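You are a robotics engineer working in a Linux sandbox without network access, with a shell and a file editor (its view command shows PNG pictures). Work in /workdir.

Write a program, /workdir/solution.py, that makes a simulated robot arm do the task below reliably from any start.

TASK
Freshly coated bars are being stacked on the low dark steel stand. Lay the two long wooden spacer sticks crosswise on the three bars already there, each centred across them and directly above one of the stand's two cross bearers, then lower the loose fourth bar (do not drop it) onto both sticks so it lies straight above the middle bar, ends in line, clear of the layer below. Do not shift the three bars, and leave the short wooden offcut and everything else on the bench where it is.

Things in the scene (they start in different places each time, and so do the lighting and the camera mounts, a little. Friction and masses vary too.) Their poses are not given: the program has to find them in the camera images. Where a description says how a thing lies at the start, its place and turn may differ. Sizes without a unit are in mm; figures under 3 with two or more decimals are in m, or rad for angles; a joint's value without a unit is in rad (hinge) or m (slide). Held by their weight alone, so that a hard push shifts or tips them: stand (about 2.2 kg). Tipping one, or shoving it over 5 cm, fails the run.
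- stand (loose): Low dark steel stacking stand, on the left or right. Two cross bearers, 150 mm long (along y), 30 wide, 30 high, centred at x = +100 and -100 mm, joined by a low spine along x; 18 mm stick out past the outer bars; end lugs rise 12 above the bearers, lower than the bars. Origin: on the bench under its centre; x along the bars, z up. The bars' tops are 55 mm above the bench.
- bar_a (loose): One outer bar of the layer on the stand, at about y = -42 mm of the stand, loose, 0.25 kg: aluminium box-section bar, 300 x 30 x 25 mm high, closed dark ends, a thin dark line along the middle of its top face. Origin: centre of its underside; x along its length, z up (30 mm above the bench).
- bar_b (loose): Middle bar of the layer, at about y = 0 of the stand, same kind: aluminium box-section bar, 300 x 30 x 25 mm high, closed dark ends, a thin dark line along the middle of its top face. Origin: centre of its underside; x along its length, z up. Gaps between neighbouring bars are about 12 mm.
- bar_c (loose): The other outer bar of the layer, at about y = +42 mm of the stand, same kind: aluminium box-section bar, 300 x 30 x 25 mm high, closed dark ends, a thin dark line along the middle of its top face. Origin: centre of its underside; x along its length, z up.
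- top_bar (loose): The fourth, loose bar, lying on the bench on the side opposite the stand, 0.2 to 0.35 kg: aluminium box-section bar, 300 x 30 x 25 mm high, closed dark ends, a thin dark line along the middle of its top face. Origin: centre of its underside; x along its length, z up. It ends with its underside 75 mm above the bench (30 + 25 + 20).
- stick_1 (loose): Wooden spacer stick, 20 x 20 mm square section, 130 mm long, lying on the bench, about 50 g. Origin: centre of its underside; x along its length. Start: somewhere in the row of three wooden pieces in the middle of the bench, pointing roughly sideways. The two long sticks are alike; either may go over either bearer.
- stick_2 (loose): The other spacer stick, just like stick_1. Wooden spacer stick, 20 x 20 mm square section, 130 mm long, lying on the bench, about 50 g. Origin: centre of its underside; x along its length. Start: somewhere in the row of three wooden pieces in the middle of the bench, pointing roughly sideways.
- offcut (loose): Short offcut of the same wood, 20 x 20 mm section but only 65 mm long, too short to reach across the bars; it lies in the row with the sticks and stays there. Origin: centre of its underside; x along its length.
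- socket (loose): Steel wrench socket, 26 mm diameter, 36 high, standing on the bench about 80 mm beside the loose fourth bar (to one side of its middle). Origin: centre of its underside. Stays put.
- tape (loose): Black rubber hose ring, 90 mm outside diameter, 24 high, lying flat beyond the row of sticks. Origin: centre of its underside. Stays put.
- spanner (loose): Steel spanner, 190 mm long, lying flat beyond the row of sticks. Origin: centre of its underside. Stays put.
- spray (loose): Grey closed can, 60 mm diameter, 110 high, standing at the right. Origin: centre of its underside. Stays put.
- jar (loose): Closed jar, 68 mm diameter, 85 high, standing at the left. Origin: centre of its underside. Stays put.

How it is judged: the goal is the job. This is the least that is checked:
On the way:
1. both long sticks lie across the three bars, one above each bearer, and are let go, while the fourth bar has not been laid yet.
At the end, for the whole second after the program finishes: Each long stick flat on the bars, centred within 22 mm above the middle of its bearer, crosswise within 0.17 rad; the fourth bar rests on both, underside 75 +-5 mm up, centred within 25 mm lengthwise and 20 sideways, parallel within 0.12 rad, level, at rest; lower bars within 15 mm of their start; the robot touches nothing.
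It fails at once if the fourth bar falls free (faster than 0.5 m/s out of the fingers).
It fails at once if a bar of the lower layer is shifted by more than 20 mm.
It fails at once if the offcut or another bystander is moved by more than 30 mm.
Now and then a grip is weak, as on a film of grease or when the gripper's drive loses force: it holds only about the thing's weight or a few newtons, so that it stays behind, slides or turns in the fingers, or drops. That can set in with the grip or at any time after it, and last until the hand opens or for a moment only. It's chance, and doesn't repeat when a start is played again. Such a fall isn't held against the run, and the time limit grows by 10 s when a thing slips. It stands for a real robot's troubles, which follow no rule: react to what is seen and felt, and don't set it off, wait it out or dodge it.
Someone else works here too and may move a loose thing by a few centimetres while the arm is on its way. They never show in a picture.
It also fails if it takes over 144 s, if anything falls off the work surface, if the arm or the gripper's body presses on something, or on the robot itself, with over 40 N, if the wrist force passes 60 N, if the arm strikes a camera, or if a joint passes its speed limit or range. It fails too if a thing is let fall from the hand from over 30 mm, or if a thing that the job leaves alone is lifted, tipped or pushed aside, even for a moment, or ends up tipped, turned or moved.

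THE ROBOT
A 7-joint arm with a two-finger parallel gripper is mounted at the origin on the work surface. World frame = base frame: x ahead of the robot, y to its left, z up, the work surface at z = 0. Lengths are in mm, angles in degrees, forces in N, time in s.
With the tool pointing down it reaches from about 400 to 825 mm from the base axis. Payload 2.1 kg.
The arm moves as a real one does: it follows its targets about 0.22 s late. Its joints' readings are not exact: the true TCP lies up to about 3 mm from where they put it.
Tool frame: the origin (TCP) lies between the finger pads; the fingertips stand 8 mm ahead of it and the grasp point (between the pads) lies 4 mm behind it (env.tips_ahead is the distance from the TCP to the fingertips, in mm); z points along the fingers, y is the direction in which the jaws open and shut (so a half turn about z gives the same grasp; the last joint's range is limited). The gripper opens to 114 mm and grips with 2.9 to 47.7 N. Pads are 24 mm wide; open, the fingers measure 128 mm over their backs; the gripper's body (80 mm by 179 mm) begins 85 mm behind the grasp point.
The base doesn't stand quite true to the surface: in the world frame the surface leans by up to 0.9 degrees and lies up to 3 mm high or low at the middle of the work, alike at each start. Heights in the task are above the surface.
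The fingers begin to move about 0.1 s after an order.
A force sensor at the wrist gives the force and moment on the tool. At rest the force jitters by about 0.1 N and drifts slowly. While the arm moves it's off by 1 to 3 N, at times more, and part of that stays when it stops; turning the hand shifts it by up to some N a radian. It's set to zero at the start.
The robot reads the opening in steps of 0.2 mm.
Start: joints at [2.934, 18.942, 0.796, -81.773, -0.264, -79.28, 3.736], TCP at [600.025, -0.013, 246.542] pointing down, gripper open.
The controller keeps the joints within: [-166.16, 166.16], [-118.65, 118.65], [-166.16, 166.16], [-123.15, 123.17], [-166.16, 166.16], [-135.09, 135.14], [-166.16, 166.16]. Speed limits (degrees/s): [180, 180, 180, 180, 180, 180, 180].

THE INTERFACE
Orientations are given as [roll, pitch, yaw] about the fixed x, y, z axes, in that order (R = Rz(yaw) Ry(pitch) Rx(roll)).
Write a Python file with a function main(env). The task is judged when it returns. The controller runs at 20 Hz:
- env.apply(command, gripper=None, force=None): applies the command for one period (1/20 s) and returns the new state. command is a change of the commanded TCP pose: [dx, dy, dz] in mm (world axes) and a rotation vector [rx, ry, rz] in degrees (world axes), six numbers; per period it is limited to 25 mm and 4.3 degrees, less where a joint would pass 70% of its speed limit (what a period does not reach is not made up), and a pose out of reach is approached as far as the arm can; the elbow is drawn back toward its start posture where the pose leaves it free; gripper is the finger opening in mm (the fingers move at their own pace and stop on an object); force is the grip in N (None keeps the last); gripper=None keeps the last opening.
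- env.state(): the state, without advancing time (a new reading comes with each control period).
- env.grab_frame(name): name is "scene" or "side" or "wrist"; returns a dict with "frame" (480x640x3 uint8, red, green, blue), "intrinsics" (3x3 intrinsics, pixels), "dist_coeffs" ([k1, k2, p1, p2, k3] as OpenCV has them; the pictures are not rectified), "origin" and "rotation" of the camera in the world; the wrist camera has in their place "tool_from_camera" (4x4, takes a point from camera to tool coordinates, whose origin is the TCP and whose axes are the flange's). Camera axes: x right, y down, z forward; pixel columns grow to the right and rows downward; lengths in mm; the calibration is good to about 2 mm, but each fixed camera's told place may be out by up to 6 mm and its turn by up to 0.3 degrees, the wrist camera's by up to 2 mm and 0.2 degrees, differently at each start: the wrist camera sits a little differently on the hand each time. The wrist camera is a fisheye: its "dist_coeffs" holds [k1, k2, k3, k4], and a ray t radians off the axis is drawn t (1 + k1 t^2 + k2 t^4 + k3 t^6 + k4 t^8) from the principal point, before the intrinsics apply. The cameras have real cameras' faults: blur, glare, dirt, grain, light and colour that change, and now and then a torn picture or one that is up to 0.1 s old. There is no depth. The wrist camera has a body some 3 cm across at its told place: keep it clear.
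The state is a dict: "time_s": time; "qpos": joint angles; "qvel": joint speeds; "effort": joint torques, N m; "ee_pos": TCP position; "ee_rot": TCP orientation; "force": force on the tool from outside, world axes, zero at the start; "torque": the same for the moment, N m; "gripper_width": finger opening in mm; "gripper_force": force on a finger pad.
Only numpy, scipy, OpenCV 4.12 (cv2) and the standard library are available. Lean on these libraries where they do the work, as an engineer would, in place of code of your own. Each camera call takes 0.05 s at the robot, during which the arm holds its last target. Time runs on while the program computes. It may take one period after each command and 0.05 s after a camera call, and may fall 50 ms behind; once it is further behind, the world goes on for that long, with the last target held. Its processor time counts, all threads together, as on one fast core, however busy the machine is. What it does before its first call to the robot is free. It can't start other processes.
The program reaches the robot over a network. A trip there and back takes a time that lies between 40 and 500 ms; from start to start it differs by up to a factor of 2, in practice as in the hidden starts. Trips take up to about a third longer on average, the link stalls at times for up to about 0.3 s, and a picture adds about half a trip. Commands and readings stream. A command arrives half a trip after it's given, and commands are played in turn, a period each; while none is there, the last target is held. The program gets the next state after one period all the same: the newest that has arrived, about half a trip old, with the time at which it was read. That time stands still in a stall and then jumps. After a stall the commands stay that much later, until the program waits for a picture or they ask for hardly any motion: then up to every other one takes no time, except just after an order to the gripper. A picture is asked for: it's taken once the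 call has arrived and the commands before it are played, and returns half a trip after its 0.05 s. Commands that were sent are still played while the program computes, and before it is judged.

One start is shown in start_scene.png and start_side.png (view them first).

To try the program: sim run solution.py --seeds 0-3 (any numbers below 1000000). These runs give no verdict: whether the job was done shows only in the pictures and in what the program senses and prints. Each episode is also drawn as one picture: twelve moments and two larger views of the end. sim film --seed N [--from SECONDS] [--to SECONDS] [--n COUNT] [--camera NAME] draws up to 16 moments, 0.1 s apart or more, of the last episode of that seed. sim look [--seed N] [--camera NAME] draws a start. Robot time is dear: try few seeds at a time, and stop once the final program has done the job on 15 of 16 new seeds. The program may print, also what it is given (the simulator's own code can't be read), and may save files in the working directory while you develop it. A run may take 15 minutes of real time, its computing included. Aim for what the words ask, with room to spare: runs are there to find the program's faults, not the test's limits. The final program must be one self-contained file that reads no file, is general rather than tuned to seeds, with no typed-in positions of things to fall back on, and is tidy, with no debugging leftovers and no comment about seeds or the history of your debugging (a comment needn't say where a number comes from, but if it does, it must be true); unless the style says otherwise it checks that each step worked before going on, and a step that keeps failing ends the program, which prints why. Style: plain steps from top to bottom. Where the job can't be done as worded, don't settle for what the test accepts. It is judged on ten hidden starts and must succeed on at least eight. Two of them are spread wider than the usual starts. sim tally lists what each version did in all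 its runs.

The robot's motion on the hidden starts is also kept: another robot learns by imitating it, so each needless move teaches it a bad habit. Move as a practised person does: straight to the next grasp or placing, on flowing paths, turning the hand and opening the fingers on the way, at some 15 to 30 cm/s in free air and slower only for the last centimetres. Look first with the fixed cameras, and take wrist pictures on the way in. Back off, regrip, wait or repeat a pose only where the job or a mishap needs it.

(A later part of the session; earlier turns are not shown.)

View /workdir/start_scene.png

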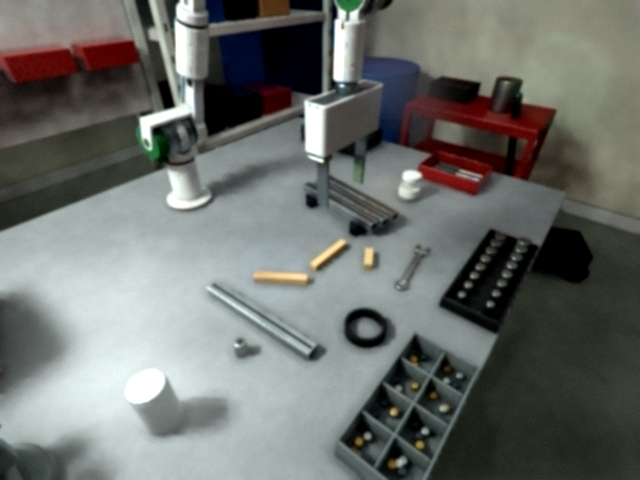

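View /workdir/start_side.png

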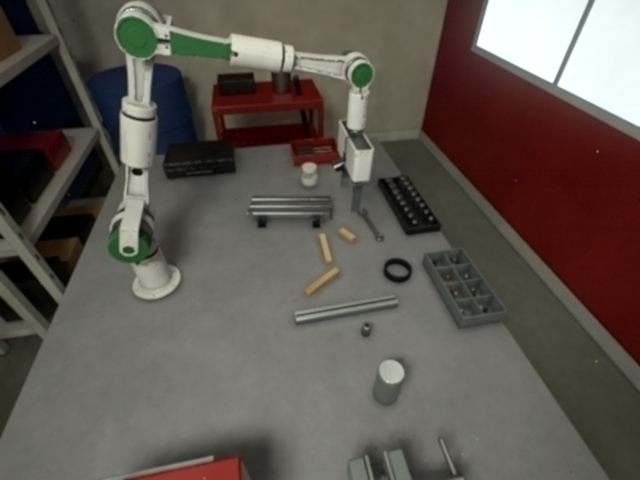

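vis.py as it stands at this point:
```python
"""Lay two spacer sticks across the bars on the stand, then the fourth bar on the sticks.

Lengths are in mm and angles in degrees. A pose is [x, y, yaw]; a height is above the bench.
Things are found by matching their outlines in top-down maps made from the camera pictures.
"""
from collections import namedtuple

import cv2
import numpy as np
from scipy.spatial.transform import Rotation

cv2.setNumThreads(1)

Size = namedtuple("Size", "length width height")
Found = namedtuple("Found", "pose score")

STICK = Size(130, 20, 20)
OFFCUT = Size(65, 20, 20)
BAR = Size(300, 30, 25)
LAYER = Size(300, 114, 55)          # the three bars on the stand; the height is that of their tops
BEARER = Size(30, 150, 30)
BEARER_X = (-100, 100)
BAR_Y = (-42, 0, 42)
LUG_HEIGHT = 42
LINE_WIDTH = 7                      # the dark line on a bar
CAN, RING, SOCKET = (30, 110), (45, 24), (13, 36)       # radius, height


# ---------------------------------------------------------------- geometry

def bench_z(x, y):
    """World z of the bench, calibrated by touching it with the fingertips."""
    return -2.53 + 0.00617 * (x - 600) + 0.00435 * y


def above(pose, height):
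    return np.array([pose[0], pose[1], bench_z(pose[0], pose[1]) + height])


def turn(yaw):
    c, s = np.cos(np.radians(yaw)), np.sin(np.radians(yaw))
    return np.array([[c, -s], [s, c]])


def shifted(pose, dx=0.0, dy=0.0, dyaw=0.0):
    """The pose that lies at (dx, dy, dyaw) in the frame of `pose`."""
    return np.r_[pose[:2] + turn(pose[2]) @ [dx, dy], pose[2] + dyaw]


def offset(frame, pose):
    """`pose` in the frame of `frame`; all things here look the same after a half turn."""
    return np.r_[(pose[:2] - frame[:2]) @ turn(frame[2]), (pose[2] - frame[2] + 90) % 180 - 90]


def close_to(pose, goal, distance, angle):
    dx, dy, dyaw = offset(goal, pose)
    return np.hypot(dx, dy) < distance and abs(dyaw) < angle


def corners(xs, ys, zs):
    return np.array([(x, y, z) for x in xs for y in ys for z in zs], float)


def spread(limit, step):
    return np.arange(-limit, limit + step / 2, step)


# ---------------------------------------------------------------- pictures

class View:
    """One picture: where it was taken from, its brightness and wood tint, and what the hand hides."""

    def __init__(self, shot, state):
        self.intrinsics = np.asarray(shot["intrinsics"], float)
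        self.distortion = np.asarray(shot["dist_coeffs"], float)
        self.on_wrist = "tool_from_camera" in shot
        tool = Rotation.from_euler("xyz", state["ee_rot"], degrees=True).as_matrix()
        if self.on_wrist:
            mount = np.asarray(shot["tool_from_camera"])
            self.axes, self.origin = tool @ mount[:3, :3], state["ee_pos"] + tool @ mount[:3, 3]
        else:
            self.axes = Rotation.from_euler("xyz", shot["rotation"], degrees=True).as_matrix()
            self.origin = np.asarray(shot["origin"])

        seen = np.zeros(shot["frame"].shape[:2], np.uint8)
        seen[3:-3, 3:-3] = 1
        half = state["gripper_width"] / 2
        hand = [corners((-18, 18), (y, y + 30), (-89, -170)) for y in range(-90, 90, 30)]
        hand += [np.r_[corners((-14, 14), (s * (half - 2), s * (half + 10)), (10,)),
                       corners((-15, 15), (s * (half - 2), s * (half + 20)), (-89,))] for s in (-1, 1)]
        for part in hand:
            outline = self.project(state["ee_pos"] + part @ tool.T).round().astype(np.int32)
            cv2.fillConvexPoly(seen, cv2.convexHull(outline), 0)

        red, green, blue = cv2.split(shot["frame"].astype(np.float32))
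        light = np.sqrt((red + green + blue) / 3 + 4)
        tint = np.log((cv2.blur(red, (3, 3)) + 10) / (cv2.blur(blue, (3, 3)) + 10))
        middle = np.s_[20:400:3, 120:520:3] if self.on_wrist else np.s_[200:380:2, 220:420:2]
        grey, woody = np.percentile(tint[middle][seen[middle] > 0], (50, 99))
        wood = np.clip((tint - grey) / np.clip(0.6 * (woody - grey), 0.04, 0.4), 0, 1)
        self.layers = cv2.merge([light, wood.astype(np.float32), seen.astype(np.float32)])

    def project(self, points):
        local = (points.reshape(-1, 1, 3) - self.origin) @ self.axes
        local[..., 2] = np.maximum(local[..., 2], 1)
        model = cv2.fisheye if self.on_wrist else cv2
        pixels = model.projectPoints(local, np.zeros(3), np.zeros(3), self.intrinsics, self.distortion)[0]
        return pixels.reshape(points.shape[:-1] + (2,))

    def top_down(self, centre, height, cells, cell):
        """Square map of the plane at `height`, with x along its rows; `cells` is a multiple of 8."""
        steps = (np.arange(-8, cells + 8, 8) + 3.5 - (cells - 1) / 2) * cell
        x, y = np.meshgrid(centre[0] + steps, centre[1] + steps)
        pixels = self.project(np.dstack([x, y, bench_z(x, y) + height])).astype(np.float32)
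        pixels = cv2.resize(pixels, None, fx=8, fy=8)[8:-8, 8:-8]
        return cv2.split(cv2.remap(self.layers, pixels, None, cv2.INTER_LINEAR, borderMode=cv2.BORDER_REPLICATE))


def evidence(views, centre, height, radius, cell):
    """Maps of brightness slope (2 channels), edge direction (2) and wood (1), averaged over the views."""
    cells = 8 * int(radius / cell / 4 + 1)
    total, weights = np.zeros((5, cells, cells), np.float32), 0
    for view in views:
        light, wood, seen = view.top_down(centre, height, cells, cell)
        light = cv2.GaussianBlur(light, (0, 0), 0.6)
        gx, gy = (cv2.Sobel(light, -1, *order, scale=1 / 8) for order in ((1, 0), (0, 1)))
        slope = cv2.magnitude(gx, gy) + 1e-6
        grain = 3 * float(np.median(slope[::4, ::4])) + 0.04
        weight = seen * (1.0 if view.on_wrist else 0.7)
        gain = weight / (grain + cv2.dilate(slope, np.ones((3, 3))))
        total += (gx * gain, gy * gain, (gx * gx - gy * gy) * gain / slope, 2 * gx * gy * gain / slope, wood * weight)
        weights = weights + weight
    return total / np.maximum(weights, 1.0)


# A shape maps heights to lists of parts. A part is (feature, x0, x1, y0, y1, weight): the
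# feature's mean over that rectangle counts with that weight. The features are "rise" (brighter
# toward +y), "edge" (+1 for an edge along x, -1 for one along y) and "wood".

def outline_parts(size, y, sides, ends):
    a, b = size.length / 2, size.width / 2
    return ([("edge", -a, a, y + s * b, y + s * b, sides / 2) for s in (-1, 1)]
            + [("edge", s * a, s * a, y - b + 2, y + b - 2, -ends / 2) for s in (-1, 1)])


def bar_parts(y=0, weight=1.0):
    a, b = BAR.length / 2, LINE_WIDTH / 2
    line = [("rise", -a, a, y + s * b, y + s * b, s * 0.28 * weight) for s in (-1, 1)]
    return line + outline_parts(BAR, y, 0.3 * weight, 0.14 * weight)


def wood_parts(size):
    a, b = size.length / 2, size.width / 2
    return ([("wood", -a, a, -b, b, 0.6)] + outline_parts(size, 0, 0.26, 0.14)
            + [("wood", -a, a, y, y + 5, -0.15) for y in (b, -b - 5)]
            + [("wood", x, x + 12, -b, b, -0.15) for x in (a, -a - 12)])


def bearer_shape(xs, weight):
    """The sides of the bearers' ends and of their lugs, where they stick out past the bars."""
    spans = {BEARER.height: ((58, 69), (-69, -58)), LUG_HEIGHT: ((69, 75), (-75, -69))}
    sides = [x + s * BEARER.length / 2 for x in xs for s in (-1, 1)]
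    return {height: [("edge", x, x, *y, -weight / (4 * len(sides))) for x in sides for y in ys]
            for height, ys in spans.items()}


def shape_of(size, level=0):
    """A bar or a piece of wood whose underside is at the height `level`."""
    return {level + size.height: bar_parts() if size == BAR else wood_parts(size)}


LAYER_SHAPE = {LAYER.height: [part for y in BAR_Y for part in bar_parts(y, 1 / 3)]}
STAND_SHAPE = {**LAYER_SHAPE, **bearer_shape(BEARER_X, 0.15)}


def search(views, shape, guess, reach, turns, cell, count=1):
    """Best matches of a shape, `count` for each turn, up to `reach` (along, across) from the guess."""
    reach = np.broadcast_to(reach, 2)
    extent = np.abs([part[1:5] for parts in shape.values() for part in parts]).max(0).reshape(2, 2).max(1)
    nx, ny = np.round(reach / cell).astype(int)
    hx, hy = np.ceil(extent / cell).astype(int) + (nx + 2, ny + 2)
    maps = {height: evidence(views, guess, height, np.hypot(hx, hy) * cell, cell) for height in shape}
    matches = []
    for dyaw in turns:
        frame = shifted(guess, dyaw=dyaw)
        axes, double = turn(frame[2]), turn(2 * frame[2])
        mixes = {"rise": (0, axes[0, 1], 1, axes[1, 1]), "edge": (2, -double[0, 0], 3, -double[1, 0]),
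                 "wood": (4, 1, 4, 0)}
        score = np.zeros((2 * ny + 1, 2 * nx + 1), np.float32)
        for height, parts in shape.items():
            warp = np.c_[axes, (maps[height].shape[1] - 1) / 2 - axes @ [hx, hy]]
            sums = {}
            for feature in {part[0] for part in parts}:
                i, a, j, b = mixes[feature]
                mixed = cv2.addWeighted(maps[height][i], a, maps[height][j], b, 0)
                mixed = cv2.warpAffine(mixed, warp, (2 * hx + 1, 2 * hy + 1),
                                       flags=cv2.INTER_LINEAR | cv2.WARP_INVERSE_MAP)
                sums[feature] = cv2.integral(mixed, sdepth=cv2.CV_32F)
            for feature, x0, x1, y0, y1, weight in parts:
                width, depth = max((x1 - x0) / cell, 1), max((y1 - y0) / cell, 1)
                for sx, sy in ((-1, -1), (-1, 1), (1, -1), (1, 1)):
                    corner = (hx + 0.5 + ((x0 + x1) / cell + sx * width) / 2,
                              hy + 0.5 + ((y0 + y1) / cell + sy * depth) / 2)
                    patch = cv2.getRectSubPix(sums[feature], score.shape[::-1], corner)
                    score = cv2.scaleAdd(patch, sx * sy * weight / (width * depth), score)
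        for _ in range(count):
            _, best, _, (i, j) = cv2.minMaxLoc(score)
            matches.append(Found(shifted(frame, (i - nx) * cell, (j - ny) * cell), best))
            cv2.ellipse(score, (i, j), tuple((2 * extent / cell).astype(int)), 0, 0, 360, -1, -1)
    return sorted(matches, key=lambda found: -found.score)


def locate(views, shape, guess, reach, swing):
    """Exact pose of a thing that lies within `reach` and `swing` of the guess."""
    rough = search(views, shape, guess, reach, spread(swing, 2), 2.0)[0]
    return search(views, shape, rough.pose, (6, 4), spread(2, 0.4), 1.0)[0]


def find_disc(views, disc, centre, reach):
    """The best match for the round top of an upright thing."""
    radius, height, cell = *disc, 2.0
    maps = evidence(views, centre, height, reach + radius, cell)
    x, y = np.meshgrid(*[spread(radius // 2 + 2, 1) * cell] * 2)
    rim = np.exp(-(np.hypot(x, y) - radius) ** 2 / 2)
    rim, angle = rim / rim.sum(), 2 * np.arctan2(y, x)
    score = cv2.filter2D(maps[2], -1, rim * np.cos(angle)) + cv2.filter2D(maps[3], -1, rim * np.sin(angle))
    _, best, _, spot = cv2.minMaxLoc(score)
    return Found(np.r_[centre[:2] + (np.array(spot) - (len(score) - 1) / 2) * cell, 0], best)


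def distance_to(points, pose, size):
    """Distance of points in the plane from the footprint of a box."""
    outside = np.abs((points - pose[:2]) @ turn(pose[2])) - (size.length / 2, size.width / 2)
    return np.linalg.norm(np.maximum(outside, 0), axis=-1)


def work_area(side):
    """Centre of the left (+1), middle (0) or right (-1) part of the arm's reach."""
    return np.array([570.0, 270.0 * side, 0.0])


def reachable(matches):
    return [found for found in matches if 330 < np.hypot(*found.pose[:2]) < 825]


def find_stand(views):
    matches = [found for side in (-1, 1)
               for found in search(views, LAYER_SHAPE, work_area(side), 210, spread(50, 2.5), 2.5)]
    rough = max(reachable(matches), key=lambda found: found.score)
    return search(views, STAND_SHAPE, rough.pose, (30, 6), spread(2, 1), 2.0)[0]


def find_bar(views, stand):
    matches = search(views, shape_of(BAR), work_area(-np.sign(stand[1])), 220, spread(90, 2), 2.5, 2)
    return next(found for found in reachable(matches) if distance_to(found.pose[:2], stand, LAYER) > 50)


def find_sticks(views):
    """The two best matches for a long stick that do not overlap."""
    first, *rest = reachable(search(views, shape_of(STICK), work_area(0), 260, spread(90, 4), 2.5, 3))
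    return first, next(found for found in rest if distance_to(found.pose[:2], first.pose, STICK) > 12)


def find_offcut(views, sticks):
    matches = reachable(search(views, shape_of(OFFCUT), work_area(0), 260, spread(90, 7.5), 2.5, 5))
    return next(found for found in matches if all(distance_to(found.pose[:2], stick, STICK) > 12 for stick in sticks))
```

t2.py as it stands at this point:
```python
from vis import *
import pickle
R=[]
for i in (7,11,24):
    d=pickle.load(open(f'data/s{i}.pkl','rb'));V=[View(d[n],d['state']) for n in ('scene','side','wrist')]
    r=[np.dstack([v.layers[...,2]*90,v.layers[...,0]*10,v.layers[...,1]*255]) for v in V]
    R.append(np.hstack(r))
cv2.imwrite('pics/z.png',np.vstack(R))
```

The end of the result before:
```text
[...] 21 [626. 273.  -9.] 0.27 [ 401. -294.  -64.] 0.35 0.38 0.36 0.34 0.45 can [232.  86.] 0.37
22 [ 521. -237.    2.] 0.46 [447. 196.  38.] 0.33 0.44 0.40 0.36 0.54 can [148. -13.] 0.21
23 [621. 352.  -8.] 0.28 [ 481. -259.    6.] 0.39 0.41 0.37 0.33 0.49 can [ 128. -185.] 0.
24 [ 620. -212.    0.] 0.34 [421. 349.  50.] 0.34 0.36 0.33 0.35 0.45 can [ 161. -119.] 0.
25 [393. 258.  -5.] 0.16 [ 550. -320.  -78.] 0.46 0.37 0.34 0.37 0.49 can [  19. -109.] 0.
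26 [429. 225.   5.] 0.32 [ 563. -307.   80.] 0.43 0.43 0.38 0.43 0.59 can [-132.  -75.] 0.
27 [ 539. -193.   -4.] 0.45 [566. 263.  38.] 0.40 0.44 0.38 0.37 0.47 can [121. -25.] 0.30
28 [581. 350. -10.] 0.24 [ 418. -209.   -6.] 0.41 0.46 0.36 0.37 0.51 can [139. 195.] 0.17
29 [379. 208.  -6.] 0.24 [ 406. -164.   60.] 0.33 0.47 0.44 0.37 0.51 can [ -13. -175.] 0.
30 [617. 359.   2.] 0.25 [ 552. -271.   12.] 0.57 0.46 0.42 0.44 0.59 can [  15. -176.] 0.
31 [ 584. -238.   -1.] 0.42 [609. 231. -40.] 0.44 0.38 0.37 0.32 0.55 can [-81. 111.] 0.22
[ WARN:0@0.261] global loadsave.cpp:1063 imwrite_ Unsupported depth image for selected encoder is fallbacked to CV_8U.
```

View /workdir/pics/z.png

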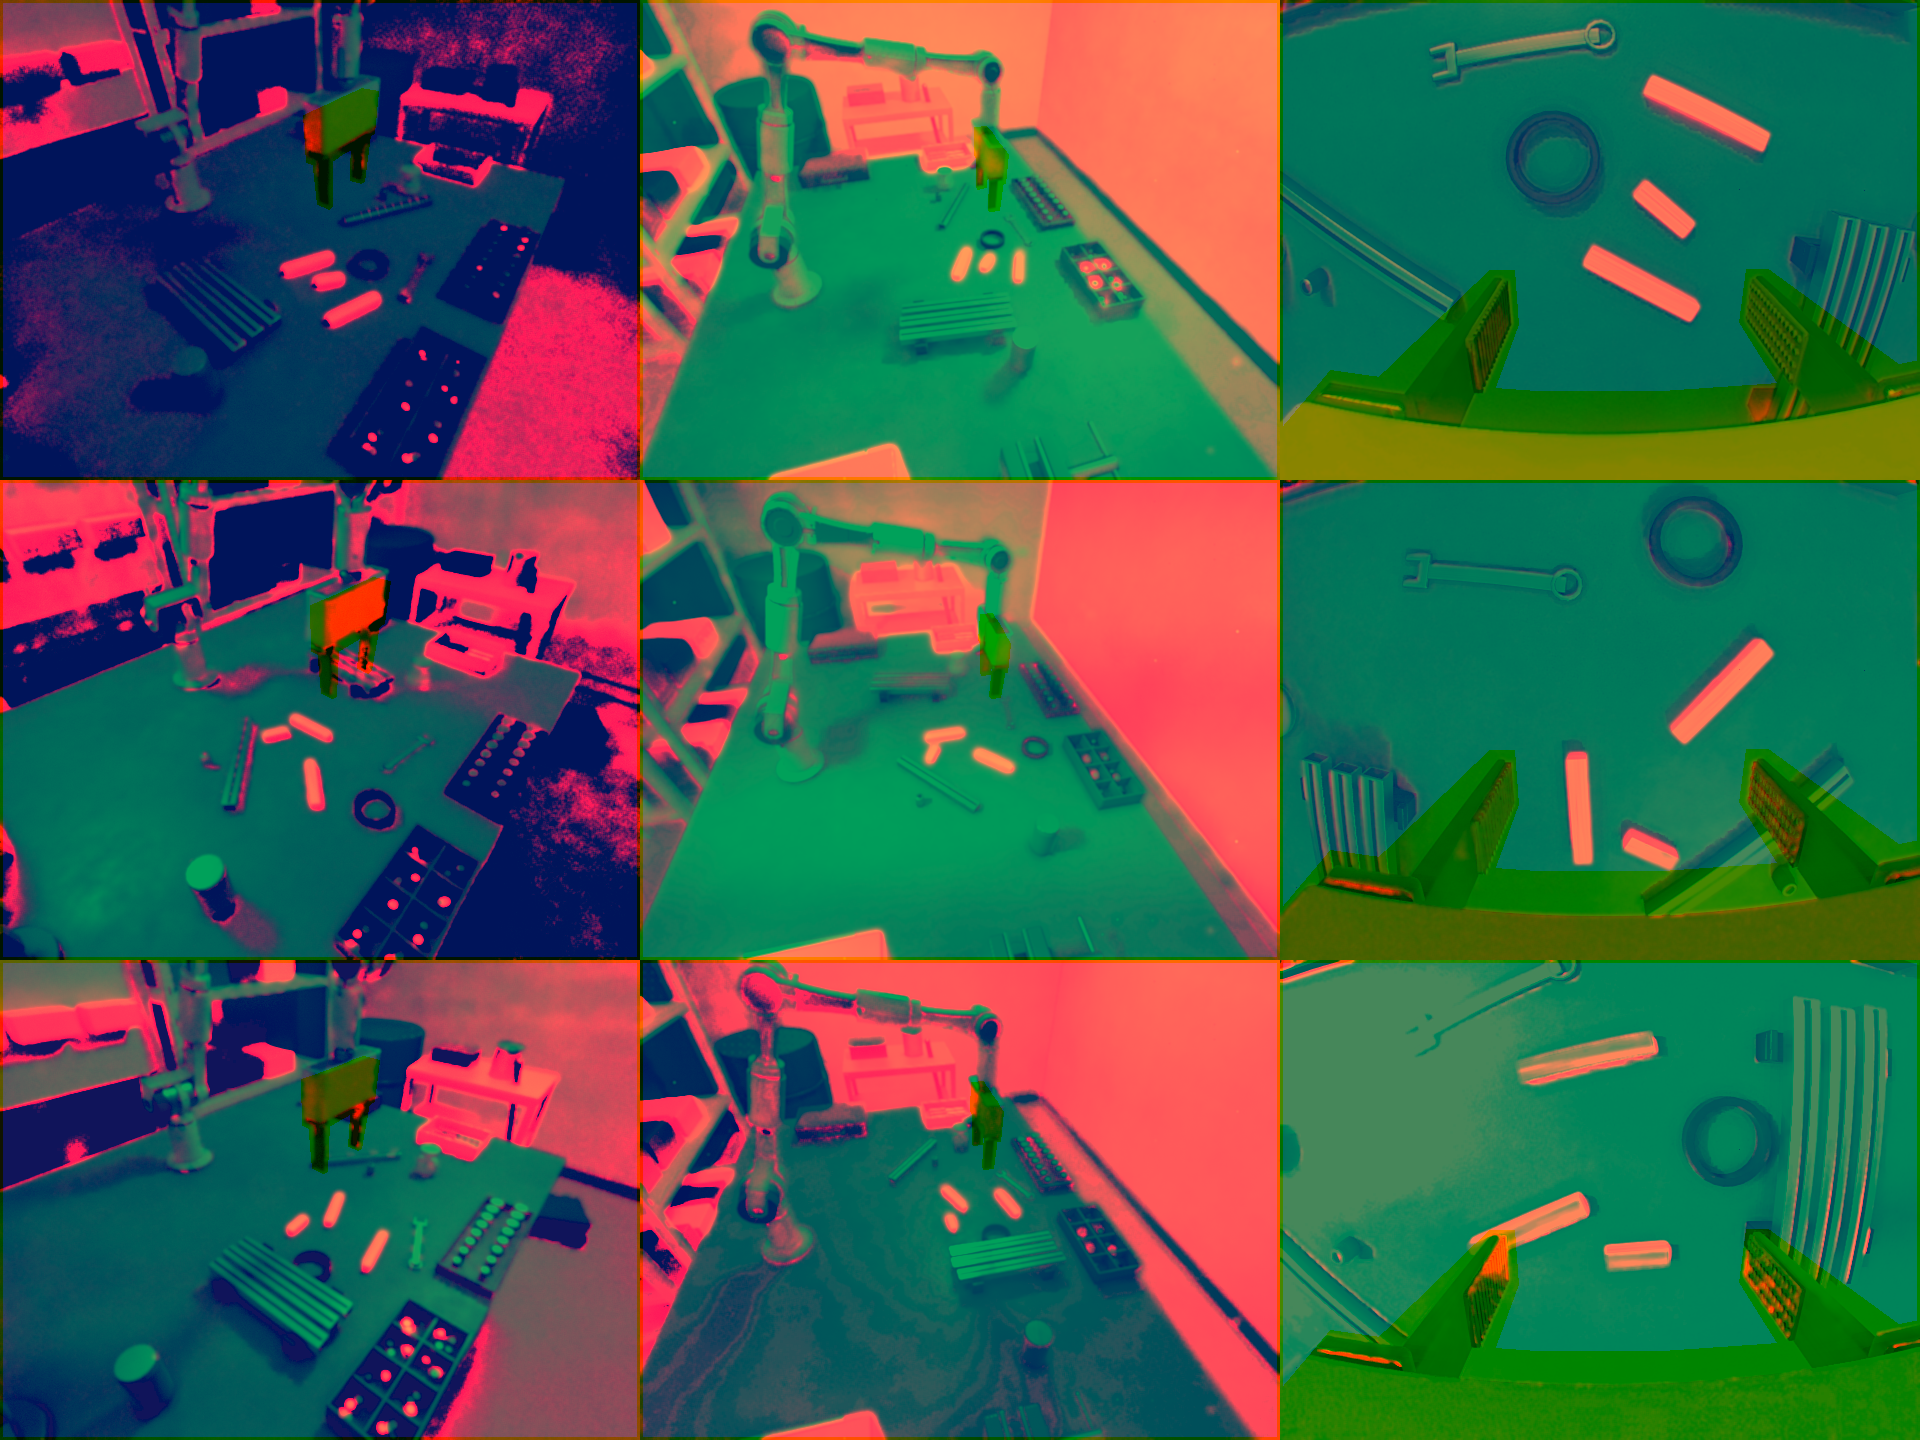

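```bash
cd /workdir; python3 - <<'E'
s=open('vis.py').read()
s=s.replace('''            + [("wood", -a, a, y, y + 5, -0.15) for y in (b, -b - 5)]
            + [("wood", x, x + 12, -b, b, -0.15) for x in (a, -a - 12)])
''','''            + [("wood", -a, a, y, y + 6, -0.1) for y in (b, -b - 6)]
            + [("wood", x, x + 12, -b, b, -0.15) for x in (a, -a - 12)])


def blob_shape(size, level=0):
    """A piece of wood as the blurred, slanting views show it."""
    a, b = size.length / 2, size.width / 2
    return {level + size.height - 5: [("wood", -a, a, -b, b, 1.0)]
            + [("wood", -a, a, y, y + 14, -0.15) for y in (b + 4, -b - 18)]
            + [("wood", x, x + 24, -b, b, -0.15) for x in (a, -a - 24)]}
''')
s=s.replace("search(views, shape_of(STICK), work","search(views, blob_shape(STICK), work").replace("search(views, shape_of(OFFCUT), work","search(views, blob_shape(OFFCUT), work")
s=s.replace("STAND_SHAPE = ",'''STRIPES_SHAPE = {LAYER.height: LAYER_SHAPE[LAYER.height] + [("edge", -150, 150, -57, 57, 0.7)]}
STAND_SHAPE = ''').replace("search(views, LAYER_SHAPE, work","search(views, STRIPES_SHAPE, work").replace("else 0.7)","else 0.5)")
open('vis.py','w').write(s)
E
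cat > t2.py <<'E'
from vis import *
import pickle
for i in range(32):
    d=pickle.load(open(f'data/s{i}.pkl','rb'));V=[View(d[n],d['state']) for n in ('scene','side','wrist')]
    S=[reachable(search(V,STRIPES_SHAPE,work_area(s),210,spread(50,2.5),2.5))[0] for s in(-1,1)]
    B=[reachable(search(V,shape_of(BAR),work_area(s),210,spread(90,2),2.5))[0] for s in(1,-1)]
    s=find_sticks(V);o=find_offcut(V,[k.pose for k in s]);f=search(V,blob_shape(STICK),o.pose,(45,8),spread(20,4),2.5)[0]
    k=int(S[1].score>S[0].score)
    print(i,'stand %.2f false %.2f | bar %.2f false %.2f | sticks %.2f %.2f off %.2f false %.2f'%(S[k].score,S[1-k].score,B[k].score,B[1-k].score,s[0].score,s[1].score,o.score,f.score))
E
python3 t2.py; python3 t1.py >/dev/null
```

View /workdir/pics/d0.png

```text
0 stand 0.36 false 0.23 | bar 0.42 false 0.28 | sticks 0.79 0.65 off 0.78 false 0.52
1 stand 0.87 false 0.12 | bar 0.48 false 0.56 | sticks 0.77 0.70 off 0.74 false 0.56
2 stand 0.36 false 0.33 | bar 0.44 false 0.25 | sticks 0.79 0.78 off 0.80 false 0.56
3 stand 0.85 false 0.30 | bar 0.45 false 0.38 | sticks 0.78 0.76 off 0.70 false 0.63
4 stand 0.59 false 0.33 | bar 0.39 false 0.39 | sticks 0.80 0.75 off 0.79 false 0.52
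5 stand 0.85 false 0.10 | bar 0.41 false 0.29 | sticks 0.78 0.77 off 0.76 false 0.54
6 stand 0.51 false 0.27 | bar 0.30 false 0.37 | sticks 0.78 0.76 off 0.80 false 0.56
7 stand 0.82 false 0.25 | bar 0.35 false 0.24 | sticks 0.77 0.75 off 0.75 false 0.54
8 stand 0.44 false 0.33 | bar 0.39 false 0.23 | sticks 0.80 0.72 off 0.77 false 0.50
9 stand 0.71 false 0.27 | bar 0.36 false 0.51 | sticks 0.79 0.63 off 0.80 false 0.53
10 stand 0.56 false 0.11 | bar 0.46 false 0.43 | sticks 0.80 0.78 off 0.79 false 0.55
11 stand 0.39 false 0.34 | bar 0.27 false 0.20 | sticks 0.78 0.74 off 0.71 false 0.55
12 stand 0.78 false 0.20 | bar 0.35 false 0.29 | sticks 0.79 0.78 off 0.80 false 0.61
13 stand 0.76 false 0.19 | bar 0.45 false 0.25 | sticks 0.78 0.72 off 0.78 false 0.53
14 stand 0.76 false 0.26 | bar 0.29 false 0.55 | sticks 0.80 0.75 off 0.77 false 0.54
15 stand 0.45 false 0.10 | bar 0.48 false 0.30 | sticks 0.75 0.73 off 0.76 false 0.54
16 stand 0.64 false 0.29 | bar 0.37 false 0.39 | sticks 0.81 0.73 off 0.78 false 0.56
17 stand 0.62 false 0.29 | bar 0.60 false 0.39 | sticks 0.77 0.77 off 0.76 false 0.53
18 stand 0.53 false 0.27 | bar 0.27 false 0.39 | sticks 0.81 0.76 off 0.77 false 0.56
19 stand 0.97 false 0.09 | bar 0.34 false 0.30 | sticks 0.80 0.79 off 0.76 false 0.53
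20 stand 0.95 false 0.29 | bar 0.34 false 0.35 | sticks 0.79 0.70 off 0.79 false 0.58
21 stand 0.49 false 0.17 | bar 0.34 false 0.30 | sticks 0.79 0.74 off 0.74 false 0.51
22 stand 0.85 false 0.33 | bar 0.34 false 0.41 | sticks 0.78 0.76 off 0.76 false 0.51
23 stand 0.50 false 0.28 | bar 0.41 false 0.34 | sticks 0.78 0.77 off 0.75 false 0.53
24 stand 0.74 false 0.28 | bar 0.32 false 0.36 | sticks 0.72 0.68 off 0.73 false 0.49
25 stand 0.29 false 0.13 | bar 0.46 false 0.21 | sticks 0.72 0.69 off 0.73 false 0.65
26 stand 0.50 false 0.14 | bar 0.45 false 0.31 | sticks 0.78 0.72 off 0.80 false 0.57
27 stand 0.80 false 0.34 | bar 0.43 false 0.35 | sticks 0.80 0.76 off 0.78 false 0.55
28 stand 0.50 false 0.35 | bar 0.42 false 0.40 | sticks 0.77 0.73 off 0.74 false 0.57
29 stand 0.40 false 0.20 | bar 0.35 false 0.19 | sticks 0.84 0.83 off 0.79 false 0.56
30 stand 0.51 false 0.32 | bar 0.57 false 0.29 | sticks 0.78 0.76 off 0.79 false 0.63
31 stand 0.77 false 0.32 | bar 0.47 false 0.45 | sticks 0.79 0.76 off 0.74 false 0.47
```

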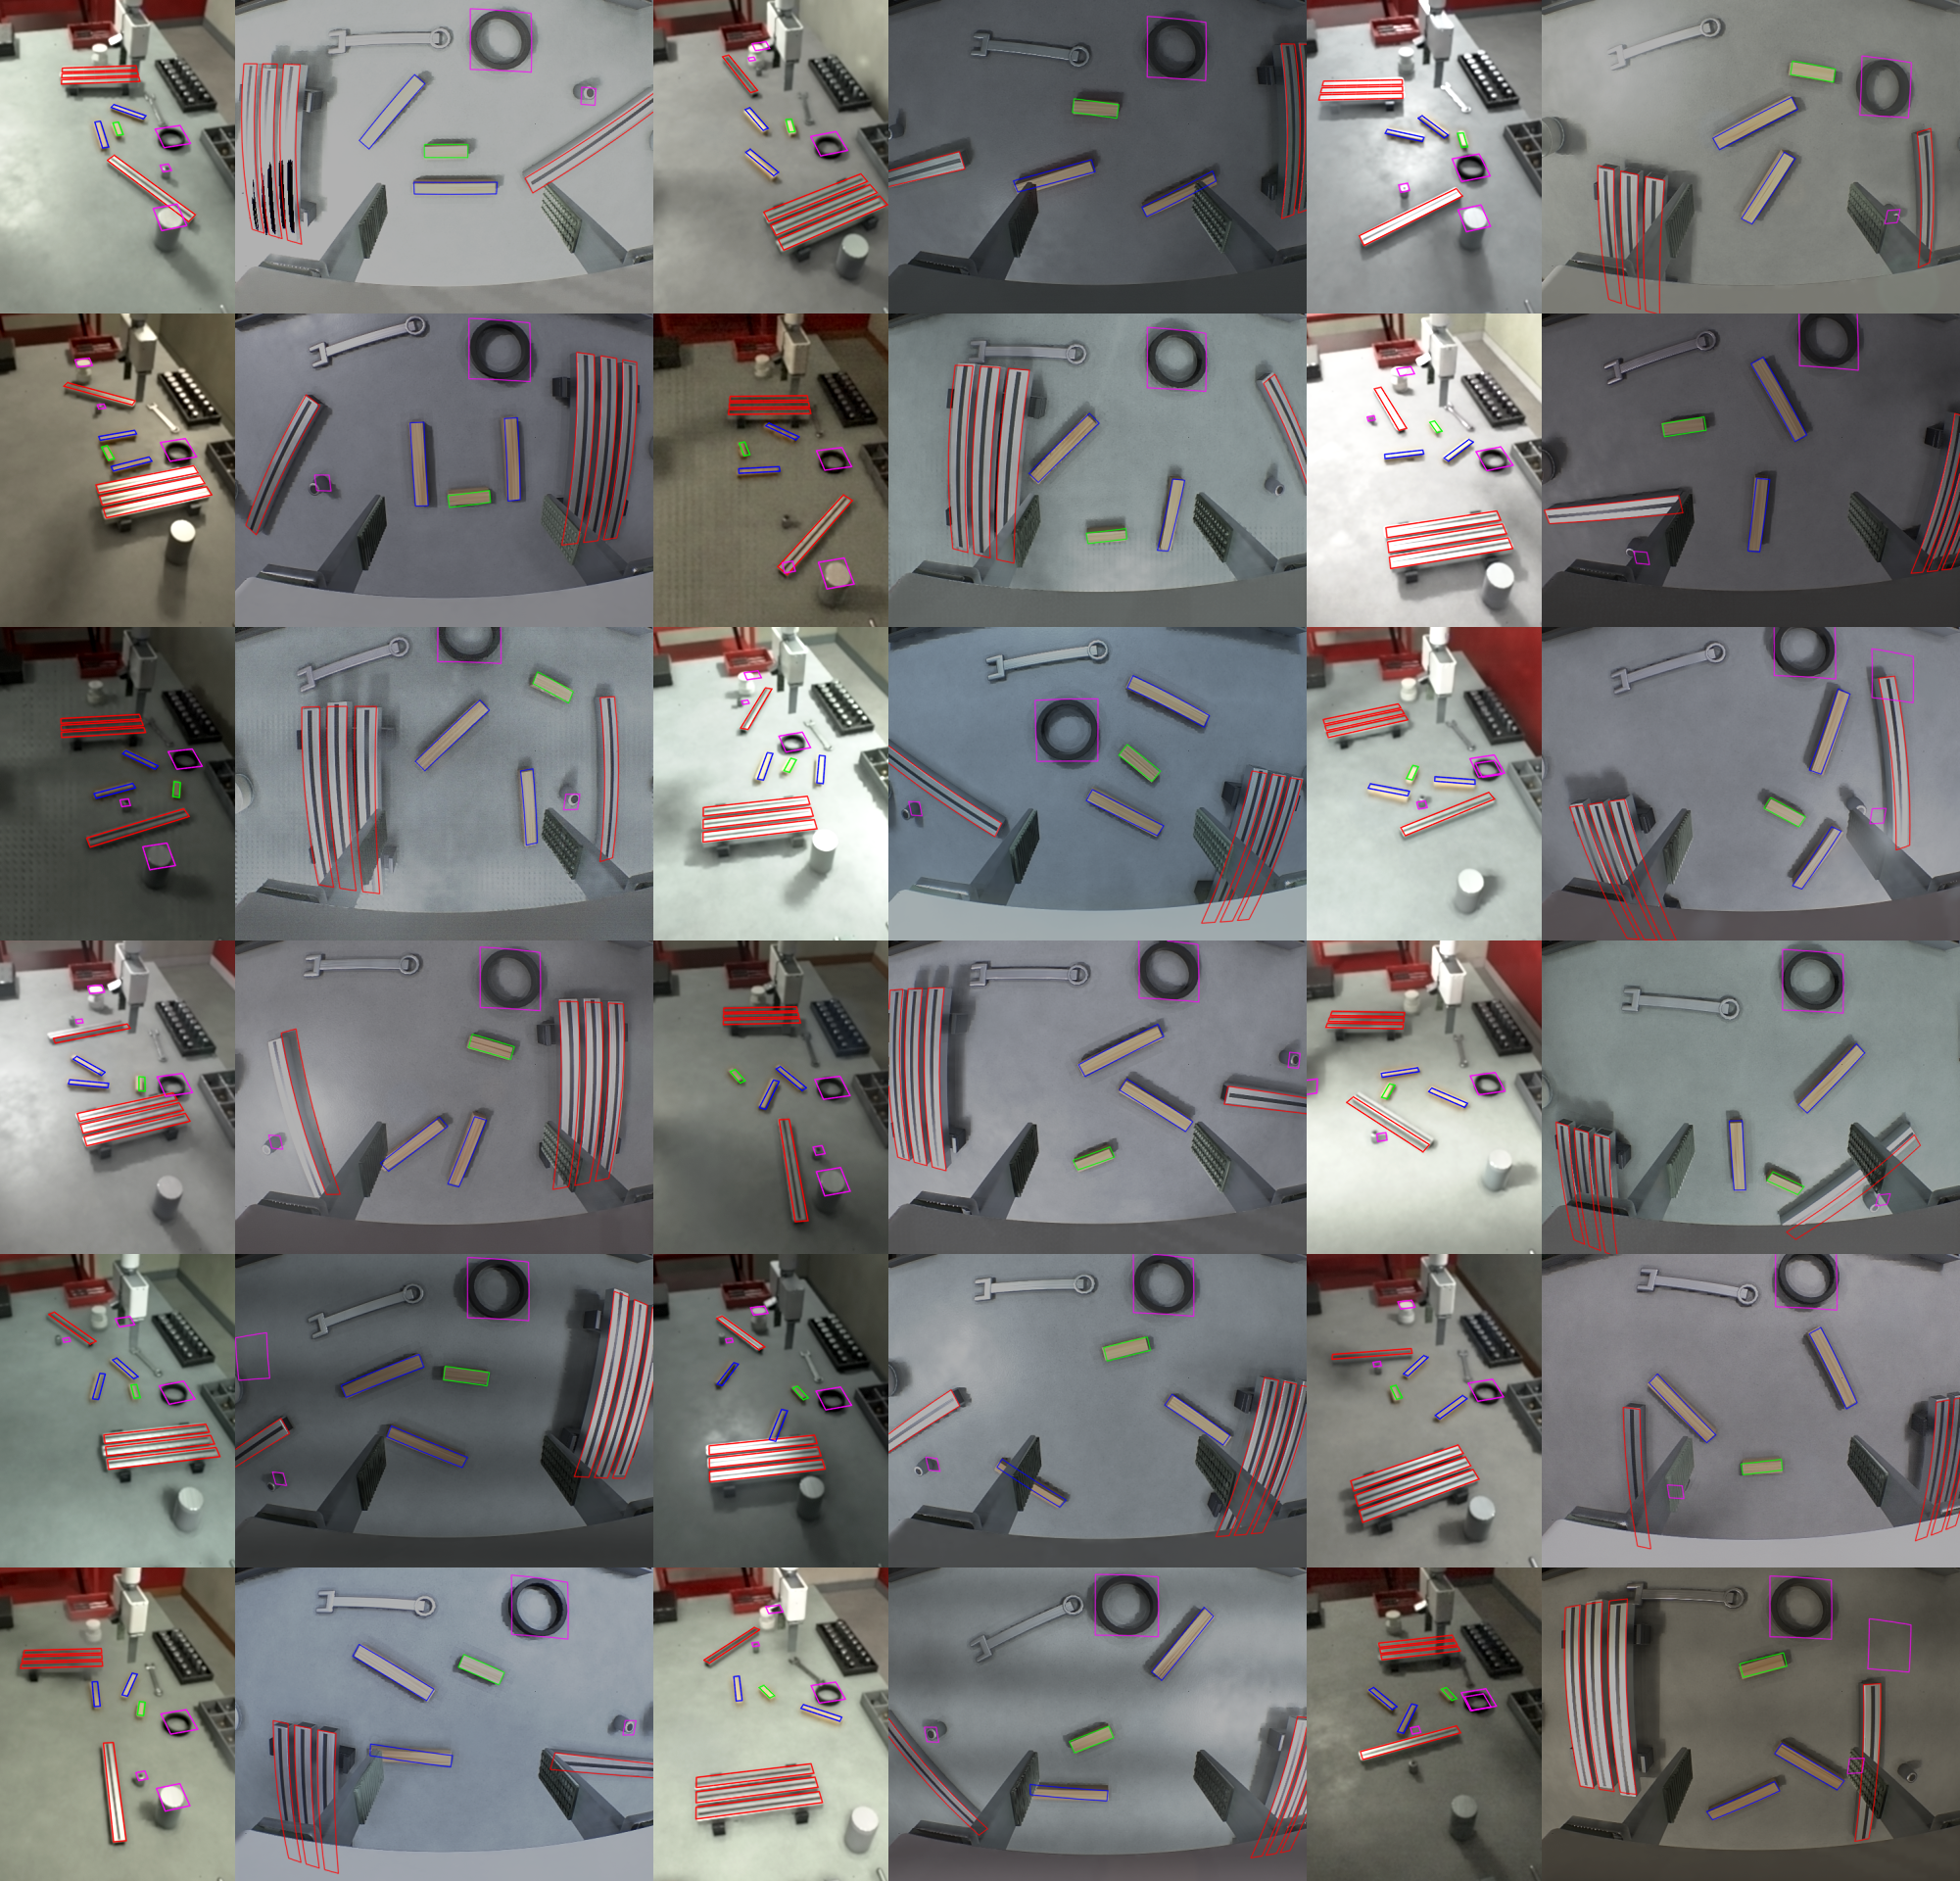

